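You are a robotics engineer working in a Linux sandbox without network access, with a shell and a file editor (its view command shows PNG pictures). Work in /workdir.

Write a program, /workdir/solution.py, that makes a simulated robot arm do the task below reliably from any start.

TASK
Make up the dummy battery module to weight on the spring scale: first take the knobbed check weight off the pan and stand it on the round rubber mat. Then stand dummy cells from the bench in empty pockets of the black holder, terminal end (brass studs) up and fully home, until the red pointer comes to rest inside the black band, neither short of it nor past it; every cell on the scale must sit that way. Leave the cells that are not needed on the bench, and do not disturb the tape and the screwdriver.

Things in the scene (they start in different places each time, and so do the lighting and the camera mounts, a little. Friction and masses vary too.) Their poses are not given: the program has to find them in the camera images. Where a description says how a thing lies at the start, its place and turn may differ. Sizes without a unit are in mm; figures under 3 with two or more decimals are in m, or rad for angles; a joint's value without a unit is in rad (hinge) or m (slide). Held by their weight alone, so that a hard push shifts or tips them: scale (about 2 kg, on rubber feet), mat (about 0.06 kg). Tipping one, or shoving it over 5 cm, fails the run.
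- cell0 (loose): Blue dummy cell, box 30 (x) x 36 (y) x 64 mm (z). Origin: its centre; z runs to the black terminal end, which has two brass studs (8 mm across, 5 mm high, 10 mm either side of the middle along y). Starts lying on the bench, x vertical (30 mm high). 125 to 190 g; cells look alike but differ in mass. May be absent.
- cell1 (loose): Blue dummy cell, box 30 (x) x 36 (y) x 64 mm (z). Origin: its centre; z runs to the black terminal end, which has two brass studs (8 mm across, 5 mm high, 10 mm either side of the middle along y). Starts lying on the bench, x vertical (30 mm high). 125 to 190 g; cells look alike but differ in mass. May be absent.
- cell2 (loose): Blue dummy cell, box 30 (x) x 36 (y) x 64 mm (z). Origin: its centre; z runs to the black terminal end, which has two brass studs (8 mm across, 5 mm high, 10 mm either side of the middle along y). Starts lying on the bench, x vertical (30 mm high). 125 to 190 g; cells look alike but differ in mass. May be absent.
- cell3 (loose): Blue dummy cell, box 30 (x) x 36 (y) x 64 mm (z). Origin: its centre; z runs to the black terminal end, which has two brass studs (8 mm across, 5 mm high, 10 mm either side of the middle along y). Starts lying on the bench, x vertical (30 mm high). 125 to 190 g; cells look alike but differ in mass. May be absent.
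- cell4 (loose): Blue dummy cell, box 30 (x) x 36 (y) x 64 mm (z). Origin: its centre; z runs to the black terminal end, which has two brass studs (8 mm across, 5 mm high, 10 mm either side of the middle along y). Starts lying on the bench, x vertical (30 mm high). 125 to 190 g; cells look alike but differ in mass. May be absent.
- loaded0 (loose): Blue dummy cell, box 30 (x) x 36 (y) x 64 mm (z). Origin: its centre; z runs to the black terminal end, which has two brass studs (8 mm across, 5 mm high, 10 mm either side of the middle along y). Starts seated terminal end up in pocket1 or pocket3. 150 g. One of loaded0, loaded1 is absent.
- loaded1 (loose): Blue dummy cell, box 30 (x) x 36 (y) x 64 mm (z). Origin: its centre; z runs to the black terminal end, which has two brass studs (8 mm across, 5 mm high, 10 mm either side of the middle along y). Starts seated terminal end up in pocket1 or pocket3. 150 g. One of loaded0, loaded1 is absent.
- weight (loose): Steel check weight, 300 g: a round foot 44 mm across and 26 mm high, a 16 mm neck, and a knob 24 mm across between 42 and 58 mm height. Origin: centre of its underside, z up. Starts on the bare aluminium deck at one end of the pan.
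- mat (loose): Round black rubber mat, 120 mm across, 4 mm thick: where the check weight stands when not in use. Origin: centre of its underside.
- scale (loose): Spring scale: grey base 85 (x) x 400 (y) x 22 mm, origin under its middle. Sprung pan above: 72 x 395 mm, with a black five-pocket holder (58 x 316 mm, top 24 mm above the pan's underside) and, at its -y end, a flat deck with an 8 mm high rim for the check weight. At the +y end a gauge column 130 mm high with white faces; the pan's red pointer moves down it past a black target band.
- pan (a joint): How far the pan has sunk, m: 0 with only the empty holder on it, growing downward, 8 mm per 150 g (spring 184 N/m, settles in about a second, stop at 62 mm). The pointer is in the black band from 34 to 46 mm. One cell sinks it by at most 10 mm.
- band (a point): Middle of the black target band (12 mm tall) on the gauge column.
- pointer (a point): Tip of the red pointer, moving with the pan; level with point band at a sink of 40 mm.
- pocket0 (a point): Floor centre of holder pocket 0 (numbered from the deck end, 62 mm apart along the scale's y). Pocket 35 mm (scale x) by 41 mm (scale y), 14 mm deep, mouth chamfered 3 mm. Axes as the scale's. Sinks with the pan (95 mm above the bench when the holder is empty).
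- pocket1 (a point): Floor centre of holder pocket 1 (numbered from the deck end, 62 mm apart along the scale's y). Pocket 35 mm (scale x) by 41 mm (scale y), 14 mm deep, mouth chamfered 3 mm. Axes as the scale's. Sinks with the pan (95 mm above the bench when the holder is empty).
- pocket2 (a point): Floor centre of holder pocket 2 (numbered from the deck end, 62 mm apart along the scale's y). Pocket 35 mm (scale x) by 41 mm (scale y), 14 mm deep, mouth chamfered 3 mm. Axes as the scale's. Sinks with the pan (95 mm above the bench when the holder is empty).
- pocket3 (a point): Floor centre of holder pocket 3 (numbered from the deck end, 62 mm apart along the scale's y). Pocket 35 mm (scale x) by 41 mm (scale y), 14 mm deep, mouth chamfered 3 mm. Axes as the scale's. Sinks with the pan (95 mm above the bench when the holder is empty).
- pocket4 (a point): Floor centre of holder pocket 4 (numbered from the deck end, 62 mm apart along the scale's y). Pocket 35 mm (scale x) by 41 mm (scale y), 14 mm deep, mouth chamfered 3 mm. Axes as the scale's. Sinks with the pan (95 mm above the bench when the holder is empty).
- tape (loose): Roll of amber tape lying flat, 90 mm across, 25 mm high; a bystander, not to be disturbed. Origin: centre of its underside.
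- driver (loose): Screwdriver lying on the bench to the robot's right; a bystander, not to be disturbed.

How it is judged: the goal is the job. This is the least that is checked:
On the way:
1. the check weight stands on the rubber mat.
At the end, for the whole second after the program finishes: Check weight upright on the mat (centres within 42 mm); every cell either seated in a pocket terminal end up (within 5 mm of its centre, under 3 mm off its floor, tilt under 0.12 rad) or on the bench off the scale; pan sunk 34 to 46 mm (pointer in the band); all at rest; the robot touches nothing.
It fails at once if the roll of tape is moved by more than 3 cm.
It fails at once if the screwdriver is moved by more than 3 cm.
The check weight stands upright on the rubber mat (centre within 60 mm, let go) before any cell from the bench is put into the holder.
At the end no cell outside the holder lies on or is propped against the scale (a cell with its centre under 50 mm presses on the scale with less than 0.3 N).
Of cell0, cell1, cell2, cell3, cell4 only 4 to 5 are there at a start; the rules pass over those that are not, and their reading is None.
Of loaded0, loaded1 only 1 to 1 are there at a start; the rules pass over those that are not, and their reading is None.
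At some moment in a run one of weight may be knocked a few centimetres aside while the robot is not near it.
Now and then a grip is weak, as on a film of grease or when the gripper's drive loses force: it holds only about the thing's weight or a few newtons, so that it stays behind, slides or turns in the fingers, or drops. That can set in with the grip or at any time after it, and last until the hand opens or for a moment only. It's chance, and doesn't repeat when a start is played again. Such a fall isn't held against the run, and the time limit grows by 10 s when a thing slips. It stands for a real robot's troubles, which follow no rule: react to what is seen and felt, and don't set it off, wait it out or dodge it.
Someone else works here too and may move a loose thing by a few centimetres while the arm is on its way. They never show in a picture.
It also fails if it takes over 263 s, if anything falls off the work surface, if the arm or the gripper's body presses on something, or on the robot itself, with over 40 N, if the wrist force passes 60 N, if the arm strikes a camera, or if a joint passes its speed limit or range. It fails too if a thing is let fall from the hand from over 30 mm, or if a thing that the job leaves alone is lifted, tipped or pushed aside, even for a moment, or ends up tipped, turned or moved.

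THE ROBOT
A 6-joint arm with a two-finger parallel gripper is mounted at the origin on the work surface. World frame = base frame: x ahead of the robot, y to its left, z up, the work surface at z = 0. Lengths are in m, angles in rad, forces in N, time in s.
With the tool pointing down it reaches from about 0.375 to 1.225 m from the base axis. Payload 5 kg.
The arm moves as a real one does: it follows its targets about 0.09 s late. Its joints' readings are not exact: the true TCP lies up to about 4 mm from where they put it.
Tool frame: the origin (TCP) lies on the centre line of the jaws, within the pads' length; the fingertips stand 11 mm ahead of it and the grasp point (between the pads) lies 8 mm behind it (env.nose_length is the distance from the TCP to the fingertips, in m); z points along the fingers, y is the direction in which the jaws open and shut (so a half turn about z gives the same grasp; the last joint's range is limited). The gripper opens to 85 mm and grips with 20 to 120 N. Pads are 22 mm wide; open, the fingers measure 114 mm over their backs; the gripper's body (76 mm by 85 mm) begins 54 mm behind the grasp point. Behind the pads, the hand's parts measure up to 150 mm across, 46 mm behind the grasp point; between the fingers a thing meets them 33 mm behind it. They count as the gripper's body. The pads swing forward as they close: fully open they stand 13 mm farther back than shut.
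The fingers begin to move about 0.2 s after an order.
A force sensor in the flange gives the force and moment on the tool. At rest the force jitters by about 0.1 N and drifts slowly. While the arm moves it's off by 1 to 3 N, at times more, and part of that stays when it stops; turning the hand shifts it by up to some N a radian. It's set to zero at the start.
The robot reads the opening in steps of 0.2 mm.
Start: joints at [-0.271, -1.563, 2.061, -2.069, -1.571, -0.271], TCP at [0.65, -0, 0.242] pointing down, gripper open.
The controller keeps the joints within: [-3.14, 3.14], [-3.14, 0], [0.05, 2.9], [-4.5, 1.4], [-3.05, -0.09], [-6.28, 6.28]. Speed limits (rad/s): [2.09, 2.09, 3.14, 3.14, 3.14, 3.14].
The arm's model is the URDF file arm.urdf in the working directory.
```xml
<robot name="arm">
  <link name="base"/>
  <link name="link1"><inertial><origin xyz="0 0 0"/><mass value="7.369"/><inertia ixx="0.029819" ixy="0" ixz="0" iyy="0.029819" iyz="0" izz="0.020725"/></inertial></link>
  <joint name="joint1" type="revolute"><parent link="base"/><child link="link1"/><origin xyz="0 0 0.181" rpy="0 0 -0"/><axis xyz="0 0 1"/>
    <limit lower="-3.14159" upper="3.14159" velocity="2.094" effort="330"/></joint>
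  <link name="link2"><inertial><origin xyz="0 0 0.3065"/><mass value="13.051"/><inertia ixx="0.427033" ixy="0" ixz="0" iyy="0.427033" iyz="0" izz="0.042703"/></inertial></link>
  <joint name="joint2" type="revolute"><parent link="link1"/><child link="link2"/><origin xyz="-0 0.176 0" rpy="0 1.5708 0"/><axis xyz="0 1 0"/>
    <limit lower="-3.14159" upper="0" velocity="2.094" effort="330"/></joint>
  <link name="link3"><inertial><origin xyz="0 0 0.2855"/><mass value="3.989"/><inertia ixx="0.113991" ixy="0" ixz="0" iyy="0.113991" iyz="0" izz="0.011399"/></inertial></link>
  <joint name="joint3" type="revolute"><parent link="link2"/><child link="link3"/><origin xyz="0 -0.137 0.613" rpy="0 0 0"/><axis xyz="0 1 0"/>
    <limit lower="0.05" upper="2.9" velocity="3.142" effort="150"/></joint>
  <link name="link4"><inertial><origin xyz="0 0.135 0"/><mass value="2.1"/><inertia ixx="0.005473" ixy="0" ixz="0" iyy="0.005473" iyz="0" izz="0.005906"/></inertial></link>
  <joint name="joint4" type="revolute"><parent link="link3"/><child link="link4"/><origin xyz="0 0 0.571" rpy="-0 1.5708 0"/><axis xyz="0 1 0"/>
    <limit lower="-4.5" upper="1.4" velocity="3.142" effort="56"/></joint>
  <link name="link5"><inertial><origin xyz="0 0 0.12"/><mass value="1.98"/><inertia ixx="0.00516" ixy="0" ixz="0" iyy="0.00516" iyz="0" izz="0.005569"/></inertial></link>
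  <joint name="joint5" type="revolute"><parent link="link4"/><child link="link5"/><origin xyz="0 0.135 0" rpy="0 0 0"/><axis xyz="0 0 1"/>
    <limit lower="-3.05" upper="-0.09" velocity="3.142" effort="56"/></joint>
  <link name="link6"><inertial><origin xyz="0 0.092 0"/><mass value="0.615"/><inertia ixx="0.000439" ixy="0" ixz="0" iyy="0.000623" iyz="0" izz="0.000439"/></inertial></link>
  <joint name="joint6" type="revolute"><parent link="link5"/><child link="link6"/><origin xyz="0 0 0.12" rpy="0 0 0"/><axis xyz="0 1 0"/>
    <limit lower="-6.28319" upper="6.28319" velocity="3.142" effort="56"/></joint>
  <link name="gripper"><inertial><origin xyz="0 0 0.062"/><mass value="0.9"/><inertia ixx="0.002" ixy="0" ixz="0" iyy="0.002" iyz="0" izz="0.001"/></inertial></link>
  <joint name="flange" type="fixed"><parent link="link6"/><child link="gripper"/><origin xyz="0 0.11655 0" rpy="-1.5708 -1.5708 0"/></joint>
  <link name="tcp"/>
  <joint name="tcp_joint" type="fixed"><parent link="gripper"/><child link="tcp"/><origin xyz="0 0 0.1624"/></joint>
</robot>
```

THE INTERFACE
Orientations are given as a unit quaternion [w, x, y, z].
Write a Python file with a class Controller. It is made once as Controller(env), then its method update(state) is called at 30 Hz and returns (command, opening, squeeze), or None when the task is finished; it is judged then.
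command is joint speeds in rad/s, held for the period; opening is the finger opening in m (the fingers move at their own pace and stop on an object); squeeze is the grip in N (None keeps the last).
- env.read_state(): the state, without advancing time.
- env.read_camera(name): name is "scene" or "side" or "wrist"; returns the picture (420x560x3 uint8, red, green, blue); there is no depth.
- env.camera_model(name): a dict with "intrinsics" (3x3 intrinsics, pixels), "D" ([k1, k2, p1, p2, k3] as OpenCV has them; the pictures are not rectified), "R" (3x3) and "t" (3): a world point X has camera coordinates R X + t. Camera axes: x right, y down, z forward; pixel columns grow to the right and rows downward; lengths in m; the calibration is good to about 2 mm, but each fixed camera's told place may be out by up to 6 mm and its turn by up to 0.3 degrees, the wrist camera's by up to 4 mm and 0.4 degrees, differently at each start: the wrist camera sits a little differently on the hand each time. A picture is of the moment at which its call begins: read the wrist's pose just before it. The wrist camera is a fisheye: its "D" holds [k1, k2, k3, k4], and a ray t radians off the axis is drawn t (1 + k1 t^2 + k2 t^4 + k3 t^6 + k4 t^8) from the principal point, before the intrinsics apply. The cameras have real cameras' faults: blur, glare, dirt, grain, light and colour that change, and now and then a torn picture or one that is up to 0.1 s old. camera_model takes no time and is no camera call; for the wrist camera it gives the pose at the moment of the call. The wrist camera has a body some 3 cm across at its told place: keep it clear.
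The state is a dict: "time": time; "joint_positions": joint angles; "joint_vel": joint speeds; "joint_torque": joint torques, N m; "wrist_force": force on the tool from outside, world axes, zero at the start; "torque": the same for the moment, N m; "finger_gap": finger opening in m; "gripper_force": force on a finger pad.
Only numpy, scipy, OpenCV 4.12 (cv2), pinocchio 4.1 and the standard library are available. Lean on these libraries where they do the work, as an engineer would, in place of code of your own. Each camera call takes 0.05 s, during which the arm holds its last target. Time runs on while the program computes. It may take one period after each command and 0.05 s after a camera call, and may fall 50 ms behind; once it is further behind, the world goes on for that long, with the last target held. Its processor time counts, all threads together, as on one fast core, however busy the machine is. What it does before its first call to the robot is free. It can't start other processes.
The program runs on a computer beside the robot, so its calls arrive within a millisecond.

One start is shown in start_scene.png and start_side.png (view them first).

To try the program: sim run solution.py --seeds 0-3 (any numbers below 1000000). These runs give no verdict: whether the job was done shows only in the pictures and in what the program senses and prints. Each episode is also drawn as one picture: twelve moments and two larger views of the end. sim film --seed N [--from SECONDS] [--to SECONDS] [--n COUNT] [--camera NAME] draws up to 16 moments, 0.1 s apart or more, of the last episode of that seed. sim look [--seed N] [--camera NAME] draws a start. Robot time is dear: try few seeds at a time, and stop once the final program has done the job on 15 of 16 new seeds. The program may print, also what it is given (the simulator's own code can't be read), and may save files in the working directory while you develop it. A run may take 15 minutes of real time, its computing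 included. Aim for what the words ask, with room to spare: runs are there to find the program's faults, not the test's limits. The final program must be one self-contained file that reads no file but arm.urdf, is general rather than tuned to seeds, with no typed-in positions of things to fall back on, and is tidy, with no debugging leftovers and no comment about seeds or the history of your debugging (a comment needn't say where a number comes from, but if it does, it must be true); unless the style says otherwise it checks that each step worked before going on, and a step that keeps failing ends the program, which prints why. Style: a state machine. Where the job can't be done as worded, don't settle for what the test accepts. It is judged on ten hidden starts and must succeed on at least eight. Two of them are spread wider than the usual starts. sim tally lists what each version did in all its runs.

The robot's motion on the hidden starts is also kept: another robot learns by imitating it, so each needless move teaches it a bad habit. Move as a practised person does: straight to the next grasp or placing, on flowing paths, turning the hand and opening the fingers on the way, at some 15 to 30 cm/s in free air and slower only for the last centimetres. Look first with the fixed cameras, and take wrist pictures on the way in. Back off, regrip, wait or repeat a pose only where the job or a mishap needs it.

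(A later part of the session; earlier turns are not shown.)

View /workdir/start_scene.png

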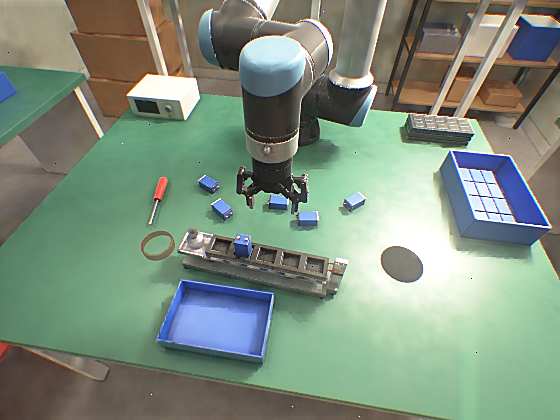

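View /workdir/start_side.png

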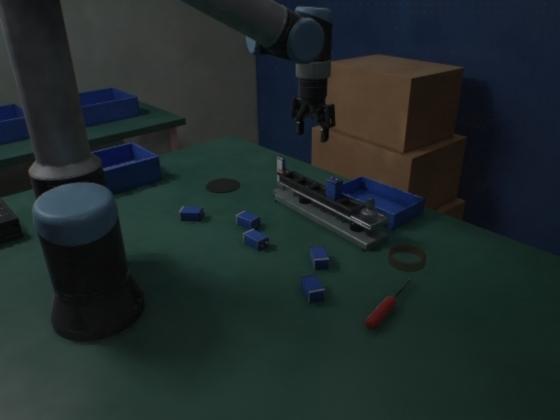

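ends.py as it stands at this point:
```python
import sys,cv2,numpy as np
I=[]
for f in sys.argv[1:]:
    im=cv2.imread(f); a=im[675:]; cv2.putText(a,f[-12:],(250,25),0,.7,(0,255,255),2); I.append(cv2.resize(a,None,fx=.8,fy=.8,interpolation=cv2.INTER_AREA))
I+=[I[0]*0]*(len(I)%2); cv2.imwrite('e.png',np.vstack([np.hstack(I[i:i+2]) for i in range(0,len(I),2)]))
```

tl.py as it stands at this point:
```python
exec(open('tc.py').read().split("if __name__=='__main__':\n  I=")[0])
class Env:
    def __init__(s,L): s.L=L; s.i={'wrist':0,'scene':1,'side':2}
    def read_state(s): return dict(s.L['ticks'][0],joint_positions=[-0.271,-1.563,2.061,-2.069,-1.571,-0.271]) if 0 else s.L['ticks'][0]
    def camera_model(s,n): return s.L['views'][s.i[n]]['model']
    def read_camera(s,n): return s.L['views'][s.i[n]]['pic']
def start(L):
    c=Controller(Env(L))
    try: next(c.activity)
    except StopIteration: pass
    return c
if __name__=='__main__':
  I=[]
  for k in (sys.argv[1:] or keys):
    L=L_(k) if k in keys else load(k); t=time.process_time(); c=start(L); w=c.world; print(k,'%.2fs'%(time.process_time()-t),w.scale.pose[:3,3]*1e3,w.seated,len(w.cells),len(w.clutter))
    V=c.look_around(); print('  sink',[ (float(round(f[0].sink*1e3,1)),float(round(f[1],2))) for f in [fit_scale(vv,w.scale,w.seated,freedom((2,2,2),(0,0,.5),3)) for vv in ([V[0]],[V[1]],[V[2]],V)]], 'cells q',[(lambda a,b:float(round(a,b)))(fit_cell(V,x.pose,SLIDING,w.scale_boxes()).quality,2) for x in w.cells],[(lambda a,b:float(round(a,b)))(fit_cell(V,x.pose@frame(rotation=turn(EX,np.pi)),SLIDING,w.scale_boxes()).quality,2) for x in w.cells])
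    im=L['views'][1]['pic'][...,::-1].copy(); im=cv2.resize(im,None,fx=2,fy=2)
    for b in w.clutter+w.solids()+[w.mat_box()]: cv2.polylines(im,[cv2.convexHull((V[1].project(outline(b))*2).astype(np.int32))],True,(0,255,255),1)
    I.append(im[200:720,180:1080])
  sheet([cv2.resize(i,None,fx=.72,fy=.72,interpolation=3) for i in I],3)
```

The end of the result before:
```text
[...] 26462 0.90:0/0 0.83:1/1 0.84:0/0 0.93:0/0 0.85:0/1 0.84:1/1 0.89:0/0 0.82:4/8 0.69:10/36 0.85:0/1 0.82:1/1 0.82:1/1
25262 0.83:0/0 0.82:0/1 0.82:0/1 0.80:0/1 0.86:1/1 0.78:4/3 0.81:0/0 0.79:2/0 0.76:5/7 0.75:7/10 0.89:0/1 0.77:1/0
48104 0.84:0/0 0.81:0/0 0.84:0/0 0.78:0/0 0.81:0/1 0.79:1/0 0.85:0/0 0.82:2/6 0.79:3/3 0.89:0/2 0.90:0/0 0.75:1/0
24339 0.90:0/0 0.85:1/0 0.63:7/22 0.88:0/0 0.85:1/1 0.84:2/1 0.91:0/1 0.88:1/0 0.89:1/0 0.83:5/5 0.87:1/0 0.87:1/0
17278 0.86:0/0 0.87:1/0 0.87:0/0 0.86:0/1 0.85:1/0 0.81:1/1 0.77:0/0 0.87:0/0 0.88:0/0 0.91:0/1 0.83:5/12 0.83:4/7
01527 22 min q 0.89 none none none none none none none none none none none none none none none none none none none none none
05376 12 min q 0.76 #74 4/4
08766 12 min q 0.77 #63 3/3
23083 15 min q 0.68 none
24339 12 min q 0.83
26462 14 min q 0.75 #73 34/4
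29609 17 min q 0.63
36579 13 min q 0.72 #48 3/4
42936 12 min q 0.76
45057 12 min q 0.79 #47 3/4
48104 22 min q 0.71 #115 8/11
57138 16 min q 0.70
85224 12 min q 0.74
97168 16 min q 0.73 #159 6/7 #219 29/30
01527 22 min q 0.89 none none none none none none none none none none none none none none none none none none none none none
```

```bash
cd /workdir && sim run dev.py --seeds 18-22
```

```text
seed 18: ran (48.93 s, 1.39 s of it while the program computed)
  peaks (forces smoothed over 0.04 s; joint_speed as a share of its limit): {'wrist_N': 9.22, 'joint_speed': 0.68}; upsets: ['mat was moved 35 mm at 6.0 s', 'weight knocked at 20.9 s']
  printed:
    40.6 s: the weight had been knocked aside
    Done: 5 cells seated, pointer at 39.1 mm.
    log 63188
seed 19: ran (58.17 s, 1.67 s of it while the program computed)
  peaks (forces smoothed over 0.04 s; joint_speed as a share of its limit): {'wrist_N': 11.76, 'joint_speed': 0.69}; upsets: ['weight knocked at 9.5 s']
  printed:
    26.3 s: there is no clear way to a grasp
    41.6 s: a cell had to be put down on the bench
    49.6 s: the weight had been knocked aside
    Done: 5 cells seated, pointer at 38.2 mm.
    log 89822
seed 20: ran (42.48 s, 1.11 s of it while the program computed)
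  peaks (forces smoothed over 0.04 s; joint_speed as a share of its limit): {'wrist_N': 10.04, 'joint_speed': 0.69}; upsets: ['mat was moved 26 mm at 5.6 s']
  printed:
    Done: 5 cells seated, pointer at 37.8 mm.
    log 05210
seed 21: ran (49.63 s, 1.58 s of it while the program computed)
  peaks (forces smoothed over 0.04 s; joint_speed as a share of its limit): {'wrist_N': 7.68, 'joint_speed': 0.68}; upsets: ['weight knocked at 34.0 s']
  printed:
    41.2 s: the weight had been knocked aside
    Done: 5 cells seated, pointer at 40.5 mm.
    log 18891
seed 22: ran (42.11 s, 1.23 s of it while the program computed)
  peaks (forces smoothed over 0.04 s; joint_speed as a share of its limit): {'wrist_N': 11.38, 'joint_speed': 0.69}
  printed:
    Done: 5 cells seated, pointer at 44.8 mm.
    log 96451
seed 18 drawn, picture: /workdir/pics/film_40_18.png
seed 19 drawn, picture: /workdir/pics/film_40_19.png
seed 20 drawn, picture: /workdir/pics/film_40_20.png
seed 21 drawn, picture: /workdir/pics/film_40_21.png
seed 22 drawn, picture: /workdir/pics/film_40_22.png
5 run
```

```bash
cd /workdir && grep '>\|##' data/run_89822.txt | cut -c1-170; grep -h 'pointer ' data/run_96451.txt; grep -h 'find_weight_at_mat' data/run_{63188,89822,18891,08766}.txt | grep -v 'q=0.[0-5]' | cut -c1-120 | head -30; python3 ends.py pics/film_40_*
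```

View /workdir/e.png

View /workdir/pics/film_40_19.png

```text
  0.00 > choose seated [3] cells [((431, -322, 15), 0), ((467, 42, 15), 0), ((473, 237, 15), 0), ((496, -209, 15), 0), ((457, -87, 15), 0)] 
  1.17 > reach seated [3] cells  grasp 0.04 lean 0 open 54
  2.85 > grip seated [3] cells  
  3.35 > put_down seated [3] cells  
  8.32 > choose seated [3] cells [((431, -322, 16), 0), ((467, 43, 15), 0), ((473, 237, 16), 0), ((496, -207, 15), 0), ((456, -85, 15), 0)] 
  8.53 > reach seated [3] cells  grasp 0.63 lean 45 open 58
 13.15 > grip seated [3] cells  
 13.58 > carry seated [3] cells  
 15.75 > seat seated [3] cells  
 18.13 > weigh seated [3] cells  
 18.37 > choose seated [3, 0] cells [((467, 43, 15), 0), ((473, 237, 16), 0), ((496, -207, 15), 0), ((456, -85, 15), 0)] 
 18.55 > reach seated [3, 0] cells  grasp 2.05 lean 31 open 48
 21.13 > grip seated [3, 0] cells  
 21.50 > carry seated [3, 0] cells  
 23.50 > seat seated [3, 0] cells  
 25.88 > weigh seated [3, 0] cells  
 26.12 > choose seated [3, 0, 1] cells [((473, 237, 16), 0), ((496, -207, 15), 0), ((456, -85, 15), 0)] 
 26.27 > reach seated [3, 0, 1] cells  grasp 1.12 lean 31 open 58
 26.27 ## 26.3 s: there is no clear way to a grasp
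 26.27 > stand_back seated [3, 0, 1] cells  
 27.43 > survey seated [3, 0, 1] cells  
 27.73 > choose seated [0, 1, 3] cells [((472, 236, 15), 0), ((495, -207, 15), 0), ((455, -87, 17), 0)] 
 28.26 > reach seated [0, 1, 3] cells  grasp 0.95 lean 31 open 58
 30.74 > grip seated [0, 1, 3] cells  
 31.18 > carry seated [0, 1, 3] cells  
 33.31 > seat seated [0, 1, 3] cells  
 35.66 > weigh seated [0, 1, 3] cells  
 35.89 > choose seated [0, 1, 3, 2] cells [((472, 236, 15), 0), ((455, -87, 17), 0)] 
 36.01 > reach seated [0, 1, 3, 2] cells  grasp 5.19 lean 15 open 58
 38.29 > grip seated [0, 1, 3, 2] cells  
 38.73 > carry seated [0, 1, 3, 2] cells  
 38.73 > put_down seated [0, 1, 3, 2] cells  
 41.58 ## 41.6 s: a cell had to be put down on the bench
 42.04 > choose seated [0, 1, 3, 2] cells [((455, -87, 17), 0), ((450, 240, 15), 0)] 
 42.12 > reach seated [0, 1, 3, 2] cells  grasp 0.16 lean 45 open 58
 43.67 > grip seated [0, 1, 3, 2] cells  
 44.11 > carry seated [0, 1, 3, 2] cells  
 45.94 > seat seated [0, 1, 3, 2] cells  
 48.33 > weigh seated [0, 1, 3, 2] cells  
 48.56 > choose seated [0, 1, 3, 2, 4] cells [((455, -87, 17), 0)] 
 48.56 > read_gauge seated [0, 1, 3, 2, 4] cells  
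 49.48 > choose seated [0, 1, 3, 2, 4] cells [((455, -87, 17), 0)] 
 49.48 > inspect seated [0, 1, 3, 2, 4] cells  
 49.59 ## 49.6 s: the weight had been knocked aside
 49.59 > choose seated [0, 1, 3, 2, 4] cells [((455, -87, 17), 0)] 
 49.85 > reach seated [0, 1, 3, 2, 4] cells  grasp 0.24 lean 0 open 54
 52.20 > grip seated [0, 1, 3, 2, 4] cells  
 52.70 > put_down seated [0, 1, 3, 2, 4] cells  
 55.58 > choose seated [0, 1, 3, 2, 4] cells [((455, -87, 17), 0)] 
 55.58 > inspect seated [0, 1, 3, 2, 4] cells  
 56.33 ## Done: 5 cells seated, pointer at 38.2 mm.
 32.03    pointer 35.75 fit 34.53
 32.12    pointer 36.0 fit 34.52
 32.20    pointer 35.75 fit 34.49
 40.07    pointer 44.5 fit 44.40
 40.15    pointer 44.75 fit 45.03
 40.23    pointer 44.75 fit 44.75
 40.35 ## Done: 5 cells seated, pointer at 44.8 mm.
 40.60    fit#121 fit_mat/find_weight_at_mat [40] q=0.86 [568.2 433.8   0. ] d [-3.  -4.2  0. ] 0.0deg 
 40.60    fit#122 locate_weight/find_weight_at_mat [40] q=0.67 [613.  439.2   4. ] d [-0.2  0.4 -0. ] 0.0deg 
 40.60    fit#123 fit_mat/find_weight_at_mat [41] q=0.91 [573.9 434.8   0. ] d [ 2.7 -3.2  0. ] 0.0deg 
 40.60    fit#124 locate_weight/find_weight_at_mat [41] q=0.77 [618.6 437.6   4.4] d [-0.4  0.3  0.4] 0.0deg 
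 40.60    fit#125 fit_mat/find_weight_at_mat [42] q=0.97 [571.4 438.5   0. ] d [0.2 0.4 0. ] 0.0deg 
 47.15    fit#135 fit_mat/find_weight_at_mat [46] q=0.94 [571.  437.7   0. ] d [0.3 0.  0. ] 0.0deg 
 47.15    fit#136 locate_weight/find_weight_at_mat [46] q=0.81 [570.8 437.6   4.1] d [-0.1 -0.1  0.1] 0.0deg 
 47.15    fit#137 fit_mat/find_weight_at_mat [47] q=0.98 [574.1 434.8   0. ] d [ 3.4 -2.8  0. ] 0.0deg 
 47.15    fit#138 locate_weight/find_weight_at_mat [47] q=0.76 [571.9 436.6   3.4] d [ 0.3 -0.7 -0.6] 0.0deg 
 47.15    fit#139 fit_mat/find_weight_at_mat [48] q=0.82 [571.8 438.5   0. ] d [1.2 0.9 0. ] 0.0deg 
 47.15    fit#140 locate_weight/find_weight_at_mat [48] q=0.62 [571.6 436.2   4.2] d [-0.2  0.2  0.2] 0.0deg 
 49.59    fit#136 fit_mat/find_weight_at_mat [46] q=0.89 [541.2 457.8   0. ] d [-2.2 -2.   0. ] 0.0deg 
 49.59    fit#137 locate_weight/find_weight_at_mat [46] q=0.71 [575.5 483.    3.4] d [-0.7  0.2 -0.6] 0.0deg 
 49.59    fit#138 fit_mat/find_weight_at_mat [47] q=0.92 [543.3 457.2   0. ] d [-0.1 -2.6  0. ] 0.0deg 
 49.59    fit#139 locate_weight/find_weight_at_mat [47] q=0.84 [575.6 479.4   3.9] d [-0.1 -0.3 -0.1] 0.0deg 
 49.59    fit#140 fit_mat/find_weight_at_mat [48] q=0.96 [541.1 456.7   0. ] d [-2.3 -3.1  0. ] 0.0deg 
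 56.33    fit#150 fit_mat/find_weight_at_mat [52] q=0.95 [542.2 459.8   0. ] d [-0.   0.1  0. ] 0.0deg 
 56.33    fit#151 locate_weight/find_weight_at_mat [52] q=0.81 [541.3 459.7   3.8] d [-0.9 -0.2 -0.2] 0.0deg 
 56.33    fit#152 fit_mat/find_weight_at_mat [53] q=0.96 [543.1 456.4   0. ] d [ 0.8 -3.3  0. ] 0.0deg 
 56.33    fit#153 locate_weight/find_weight_at_mat [53] q=0.81 [540.5 458.2   3.7] d [-0.1 -0.7 -0.3] 0.0deg 
 56.33    fit#154 fit_mat/find_weight_at_mat [54] q=0.83 [540.9 457.5   0. ] d [-1.4 -2.2  0. ] 0.0deg 
 56.33    fit#155 locate_weight/find_weight_at_mat [54] q=0.65 [538.5 459.8   3.7] d [ 0.1 -0.2 -0.3] 0.0deg 
 41.23    fit#176 fit_mat/find_weight_at_mat [43] q=0.79 [568.4 357.7   0. ] d [-4.4 -4.   0. ] 0.0deg 
 41.23    fit#178 fit_mat/find_weight_at_mat [44] q=0.92 [575.  360.7   0. ] d [ 2.2 -1.   0. ] 0.0deg 
 41.23    fit#179 locate_weight/find_weight_at_mat [44] q=0.65 [544.8 315.9   4.2] d [-0.2  0.2  0.2] 0.0deg 
 41.23    fit#180 fit_mat/find_weight_at_mat [45] q=0.75 [571.6 360.1   0. ] d [-1.2 -1.6  0. ] 0.0deg 
 47.82    fit#190 fit_mat/find_weight_at_mat [49] q=0.96 [572.1 362.7   0. ] d [-0.4  0.   0. ] 0.0deg 
 47.82    fit#191 locate_weight/find_weight_at_mat [49] q=0.77 [572.1 362.7   4.2] d [-0.  -0.   0.2] 0.0deg 
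 47.82    fit#192 fit_mat/find_weight_at_mat [50] q=0.95 [574.9 360.5   0. ] d [ 2.4 -2.2  0. ] 0.0deg 
 47.82    fit#193 locate_weight/find_weight_at_mat [50] q=0.72 [574.5 360.8   4.3] d [-0.3  0.3  0.3] 0.0deg
```

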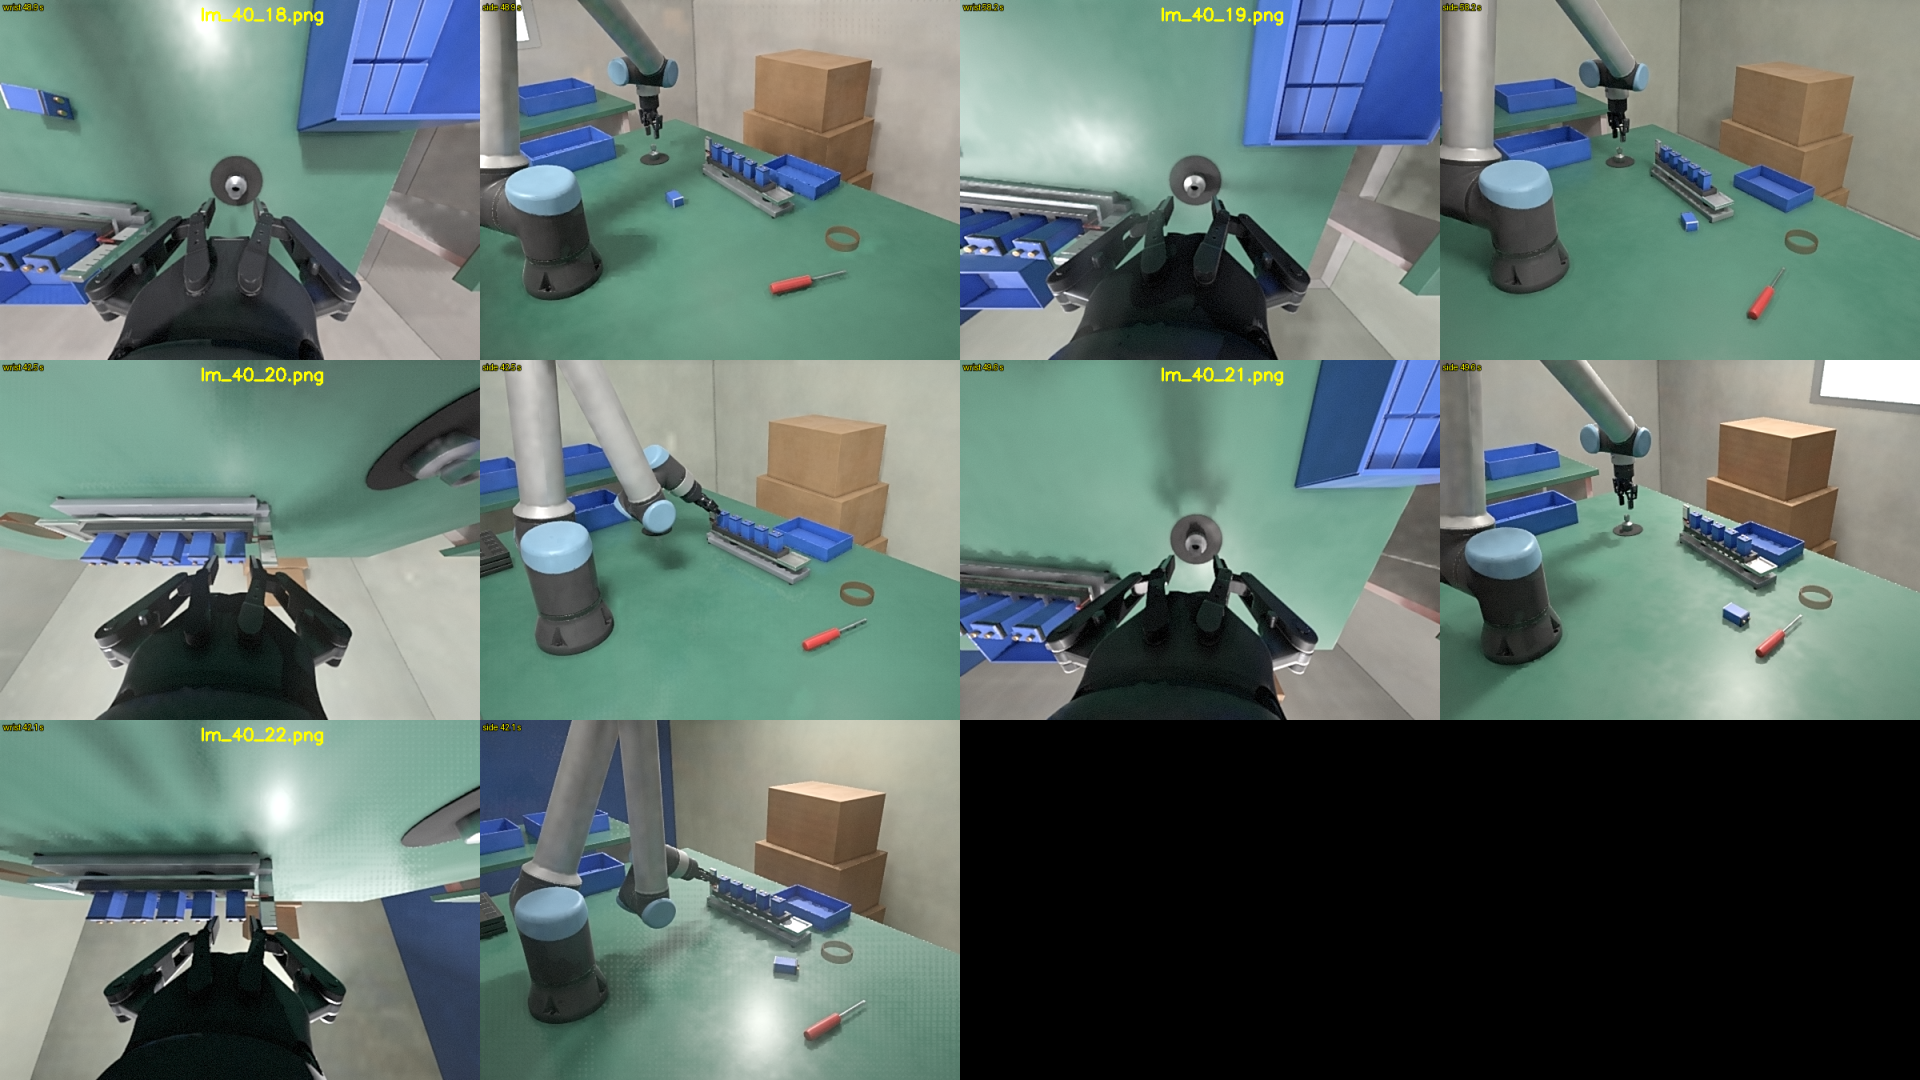

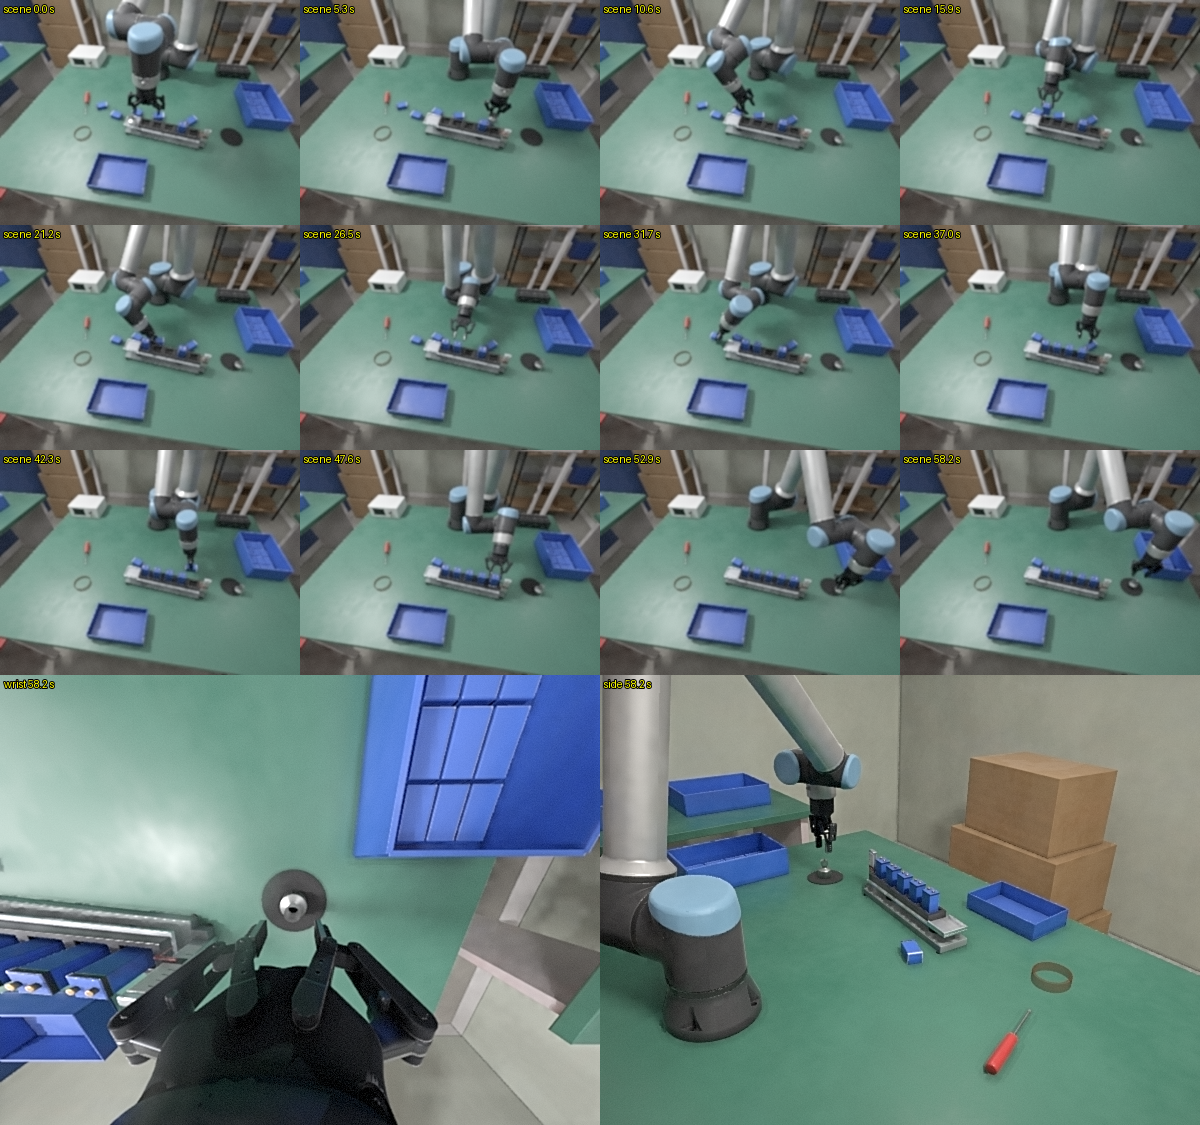

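```bash
cd /workdir && cat > ps.py <<'E'
exec(open('tl.py').read().split("if __name__=='__main__':\n  I=")[0])
L=load('89822'); c0=start(L); clutter=c0.world.clutter; print(c0.world.scale.pose[:3,3],pin.log3(c0.world.scale.pose[:3,:3])/DEG,[apply(np.linalg.inv(c0.world.scale.pose),x.pose[:3,3])[0].round(3) for x in c0.world.cells])
stats=Counter(); cpu=[]; lens=[]; peak=[]
class Sim(Controller):
    def look(s,name='wrist'): 
        class V: pass
        v=V(); v.tool=s.arm.path.pose(); v.robot=[]; v.eye=apply(v.tool,s.planner.camera.pose[:3,3]); return v
    def measure_held(s,v): s.slipped=False; return True
    def setback(s,w): stats[w]+=1; s.notes.append(w); s.setbacks[w]+=1; assert s.setbacks[w]<4,w
    def inspect(s): return None; yield
    def survey(s): yield from s.until_left(0); return s.choose
    def read_gauge(s): s.world.gauged=True; return s.choose; yield
World.follow=World.search=lambda s,v,t:t.pose; World.scale_has_moved=lambda s,v:False; World.find_cells=lambda s,v:None
World.sight_scale=lambda s,v,extra_sink=0,shift=0,give=0:(replace(s.scale,sink=s.scale.sink+min(extra_sink,CELL_SINK)),1)
fit_cell=lambda v,T,*a,**k:Fit(T,0,1); fit_mat=lambda v,T,*a:Fit(T,0,1)
import io,contextlib
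for seed in range(*map(int,sys.argv[1:3])):
    r=np.random.default_rng(seed); c=Sim(Env(L)); c.notes=[]
    w=c.world=World(Scale(frame((r.uniform(.56,.69),r.uniform(-.08,.09),0),turn(EZ,r.uniform(-14,14)*DEG)),.024)); w.seated=[r.choice([1,3])]; w.clutter=clutter
    while True:
        w.mat=frame((r.uniform(.45,.6),r.uniform(.33,.48),0))
        if gap_to(w.scale.boxes(),w.mat[None,:3,3])[0]>.09: break
    w.weight=Thing(False,w.scale.deck()); n=r.choice([4,5])
    for _ in range(3000):
        p=np.array([r.uniform(.38,.55),r.uniform(-.36,.3),.015])
        if len(w.cells)<n and apply(np.linalg.inv(w.scale.pose),p)[0]<-.1 and all(np.linalg.norm(p-x.pose[:3,3])>.09 for x in w.cells) and np.linalg.norm(p-w.mat[:3,3])>.12 and gap_to(clutter,p[None])[0]>.05:
            w.cells.append(Thing(True,frame(p,turn(EZ,r.choice([-1,1])*r.uniform(35,95)*DEG+np.pi)@FLAT)))
    c.activity=c.choose(); st=dict(L['ticks'][0],wrist_force=np.zeros(3)); t=0; P=[]; res='ok'
    try:
        while True:
            gap=st['finger_gap']+np.clip(c.opening-st['finger_gap'],-.005,.005); f=0
            if c.grasp and c.opening==0 and gap<c.grasp.width-.001: gap=c.grasp.width-.001; f=c.squeeze
            t+=DT; st=dict(st,time=t,joint_positions=c.arm.joints,finger_gap=gap,gripper_force=f); t0=time.process_time()
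            o=io.StringIO()
            with contextlib.redirect_stdout(o): out=c.update(st)
            cpu.append(time.process_time()-t0); P.append(c.arm.path.pose()[:3,3])
            if o.getvalue(): res=o.getvalue().strip()
            if out is None: break
    except AssertionError as e: res='FAIL '+str(e)
    P=np.array(P); lens.append(np.linalg.norm(np.diff(P,axis=0),axis=1).sum()); peak.append(P[40:,2].max()); stats['ok' if res=='ok' else 'fail']+=1
    if res!='ok' or any('put down' not in x for x in c.notes): print(seed,n,res,'%.0f s'%t,c.notes)
print(stats,'len %.2f'%np.mean(lens),'peak z %.3f'%np.mean(peak),'cpu>0.1:',np.sum(np.array(cpu)>.1)/len(lens),'max',max(cpu))
E
nproc; python3 ps.py 0 60
```

```text
4
[0.59 0.11 0.  ] [ 0.   -0.   -6.69] [np.float64(-0.11), np.float64(-0.117), np.float64(-0.133), np.float64(-0.058), np.float64(-0.112)]
2 4 ok 46 s ['there is no clear way to the pocket', 'a cell had to be put down on the bench', 'a cell had to be put down on the bench']
3 5 FAIL there is no clear way to the pocket 46 s ['there is no clear way to the pocket', 'a cell had to be put down on the bench', 'there is no clear way to the pocket', 'a cell had to be put down on the bench', 'there is no clear way to the pocket', 'a cell had to be put down on the bench', 'there is no clear way to the pocket']
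11 4 ok 40 s ['there is no clear way to the pocket', 'a cell had to be put down on the bench']
12 4 ok 44 s ['there is no clear way to the pocket', 'a cell had to be put down on the bench', 'a cell had to be put down on the bench']
25 4 ok 45 s ['there is no clear way to the pocket', 'a cell had to be put down on the bench', 'a cell had to be put down on the bench']
29 4 ok 50 s ['there is no clear way to the pocket', 'a cell had to be put down on the bench', 'there is no clear way to the pocket', 'a cell had to be put down on the bench', 'a cell had to be put down on the bench']
34 5 FAIL there is no clear way to the pocket 25 s ['there is no clear way to the pocket', 'a cell had to be put down on the bench', 'there is no clear way to the pocket', 'a cell had to be put down on the bench', 'there is no clear way to the pocket', 'a cell had to be put down on the bench', 'there is no clear way to the pocket']
44 5 ok 40 s ['there is no clear way to the pocket', 'a cell had to be put down on the bench']
53 5 FAIL there is no clear way to the pocket 33 s ['there is no clear way to a grasp', 'there is no clear way to the pocket', 'a cell had to be put down on the bench', 'there is no clear way to the pocket', 'a cell had to be put down on the bench', 'there is no clear way to the pocket', 'a cell had to be put down on the bench', 'there is no clear way to the pocket']
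Counter({'ok': 57, 'a cell had to be put down on the bench': 29, 'there is no clear way to the pocket': 19, 'fail': 3, 'there is no clear way to a grasp': 1}) len 3.90 peak z 0.170 cpu>0.1: 0.4666666666666667 max 0.3955497370000005
```

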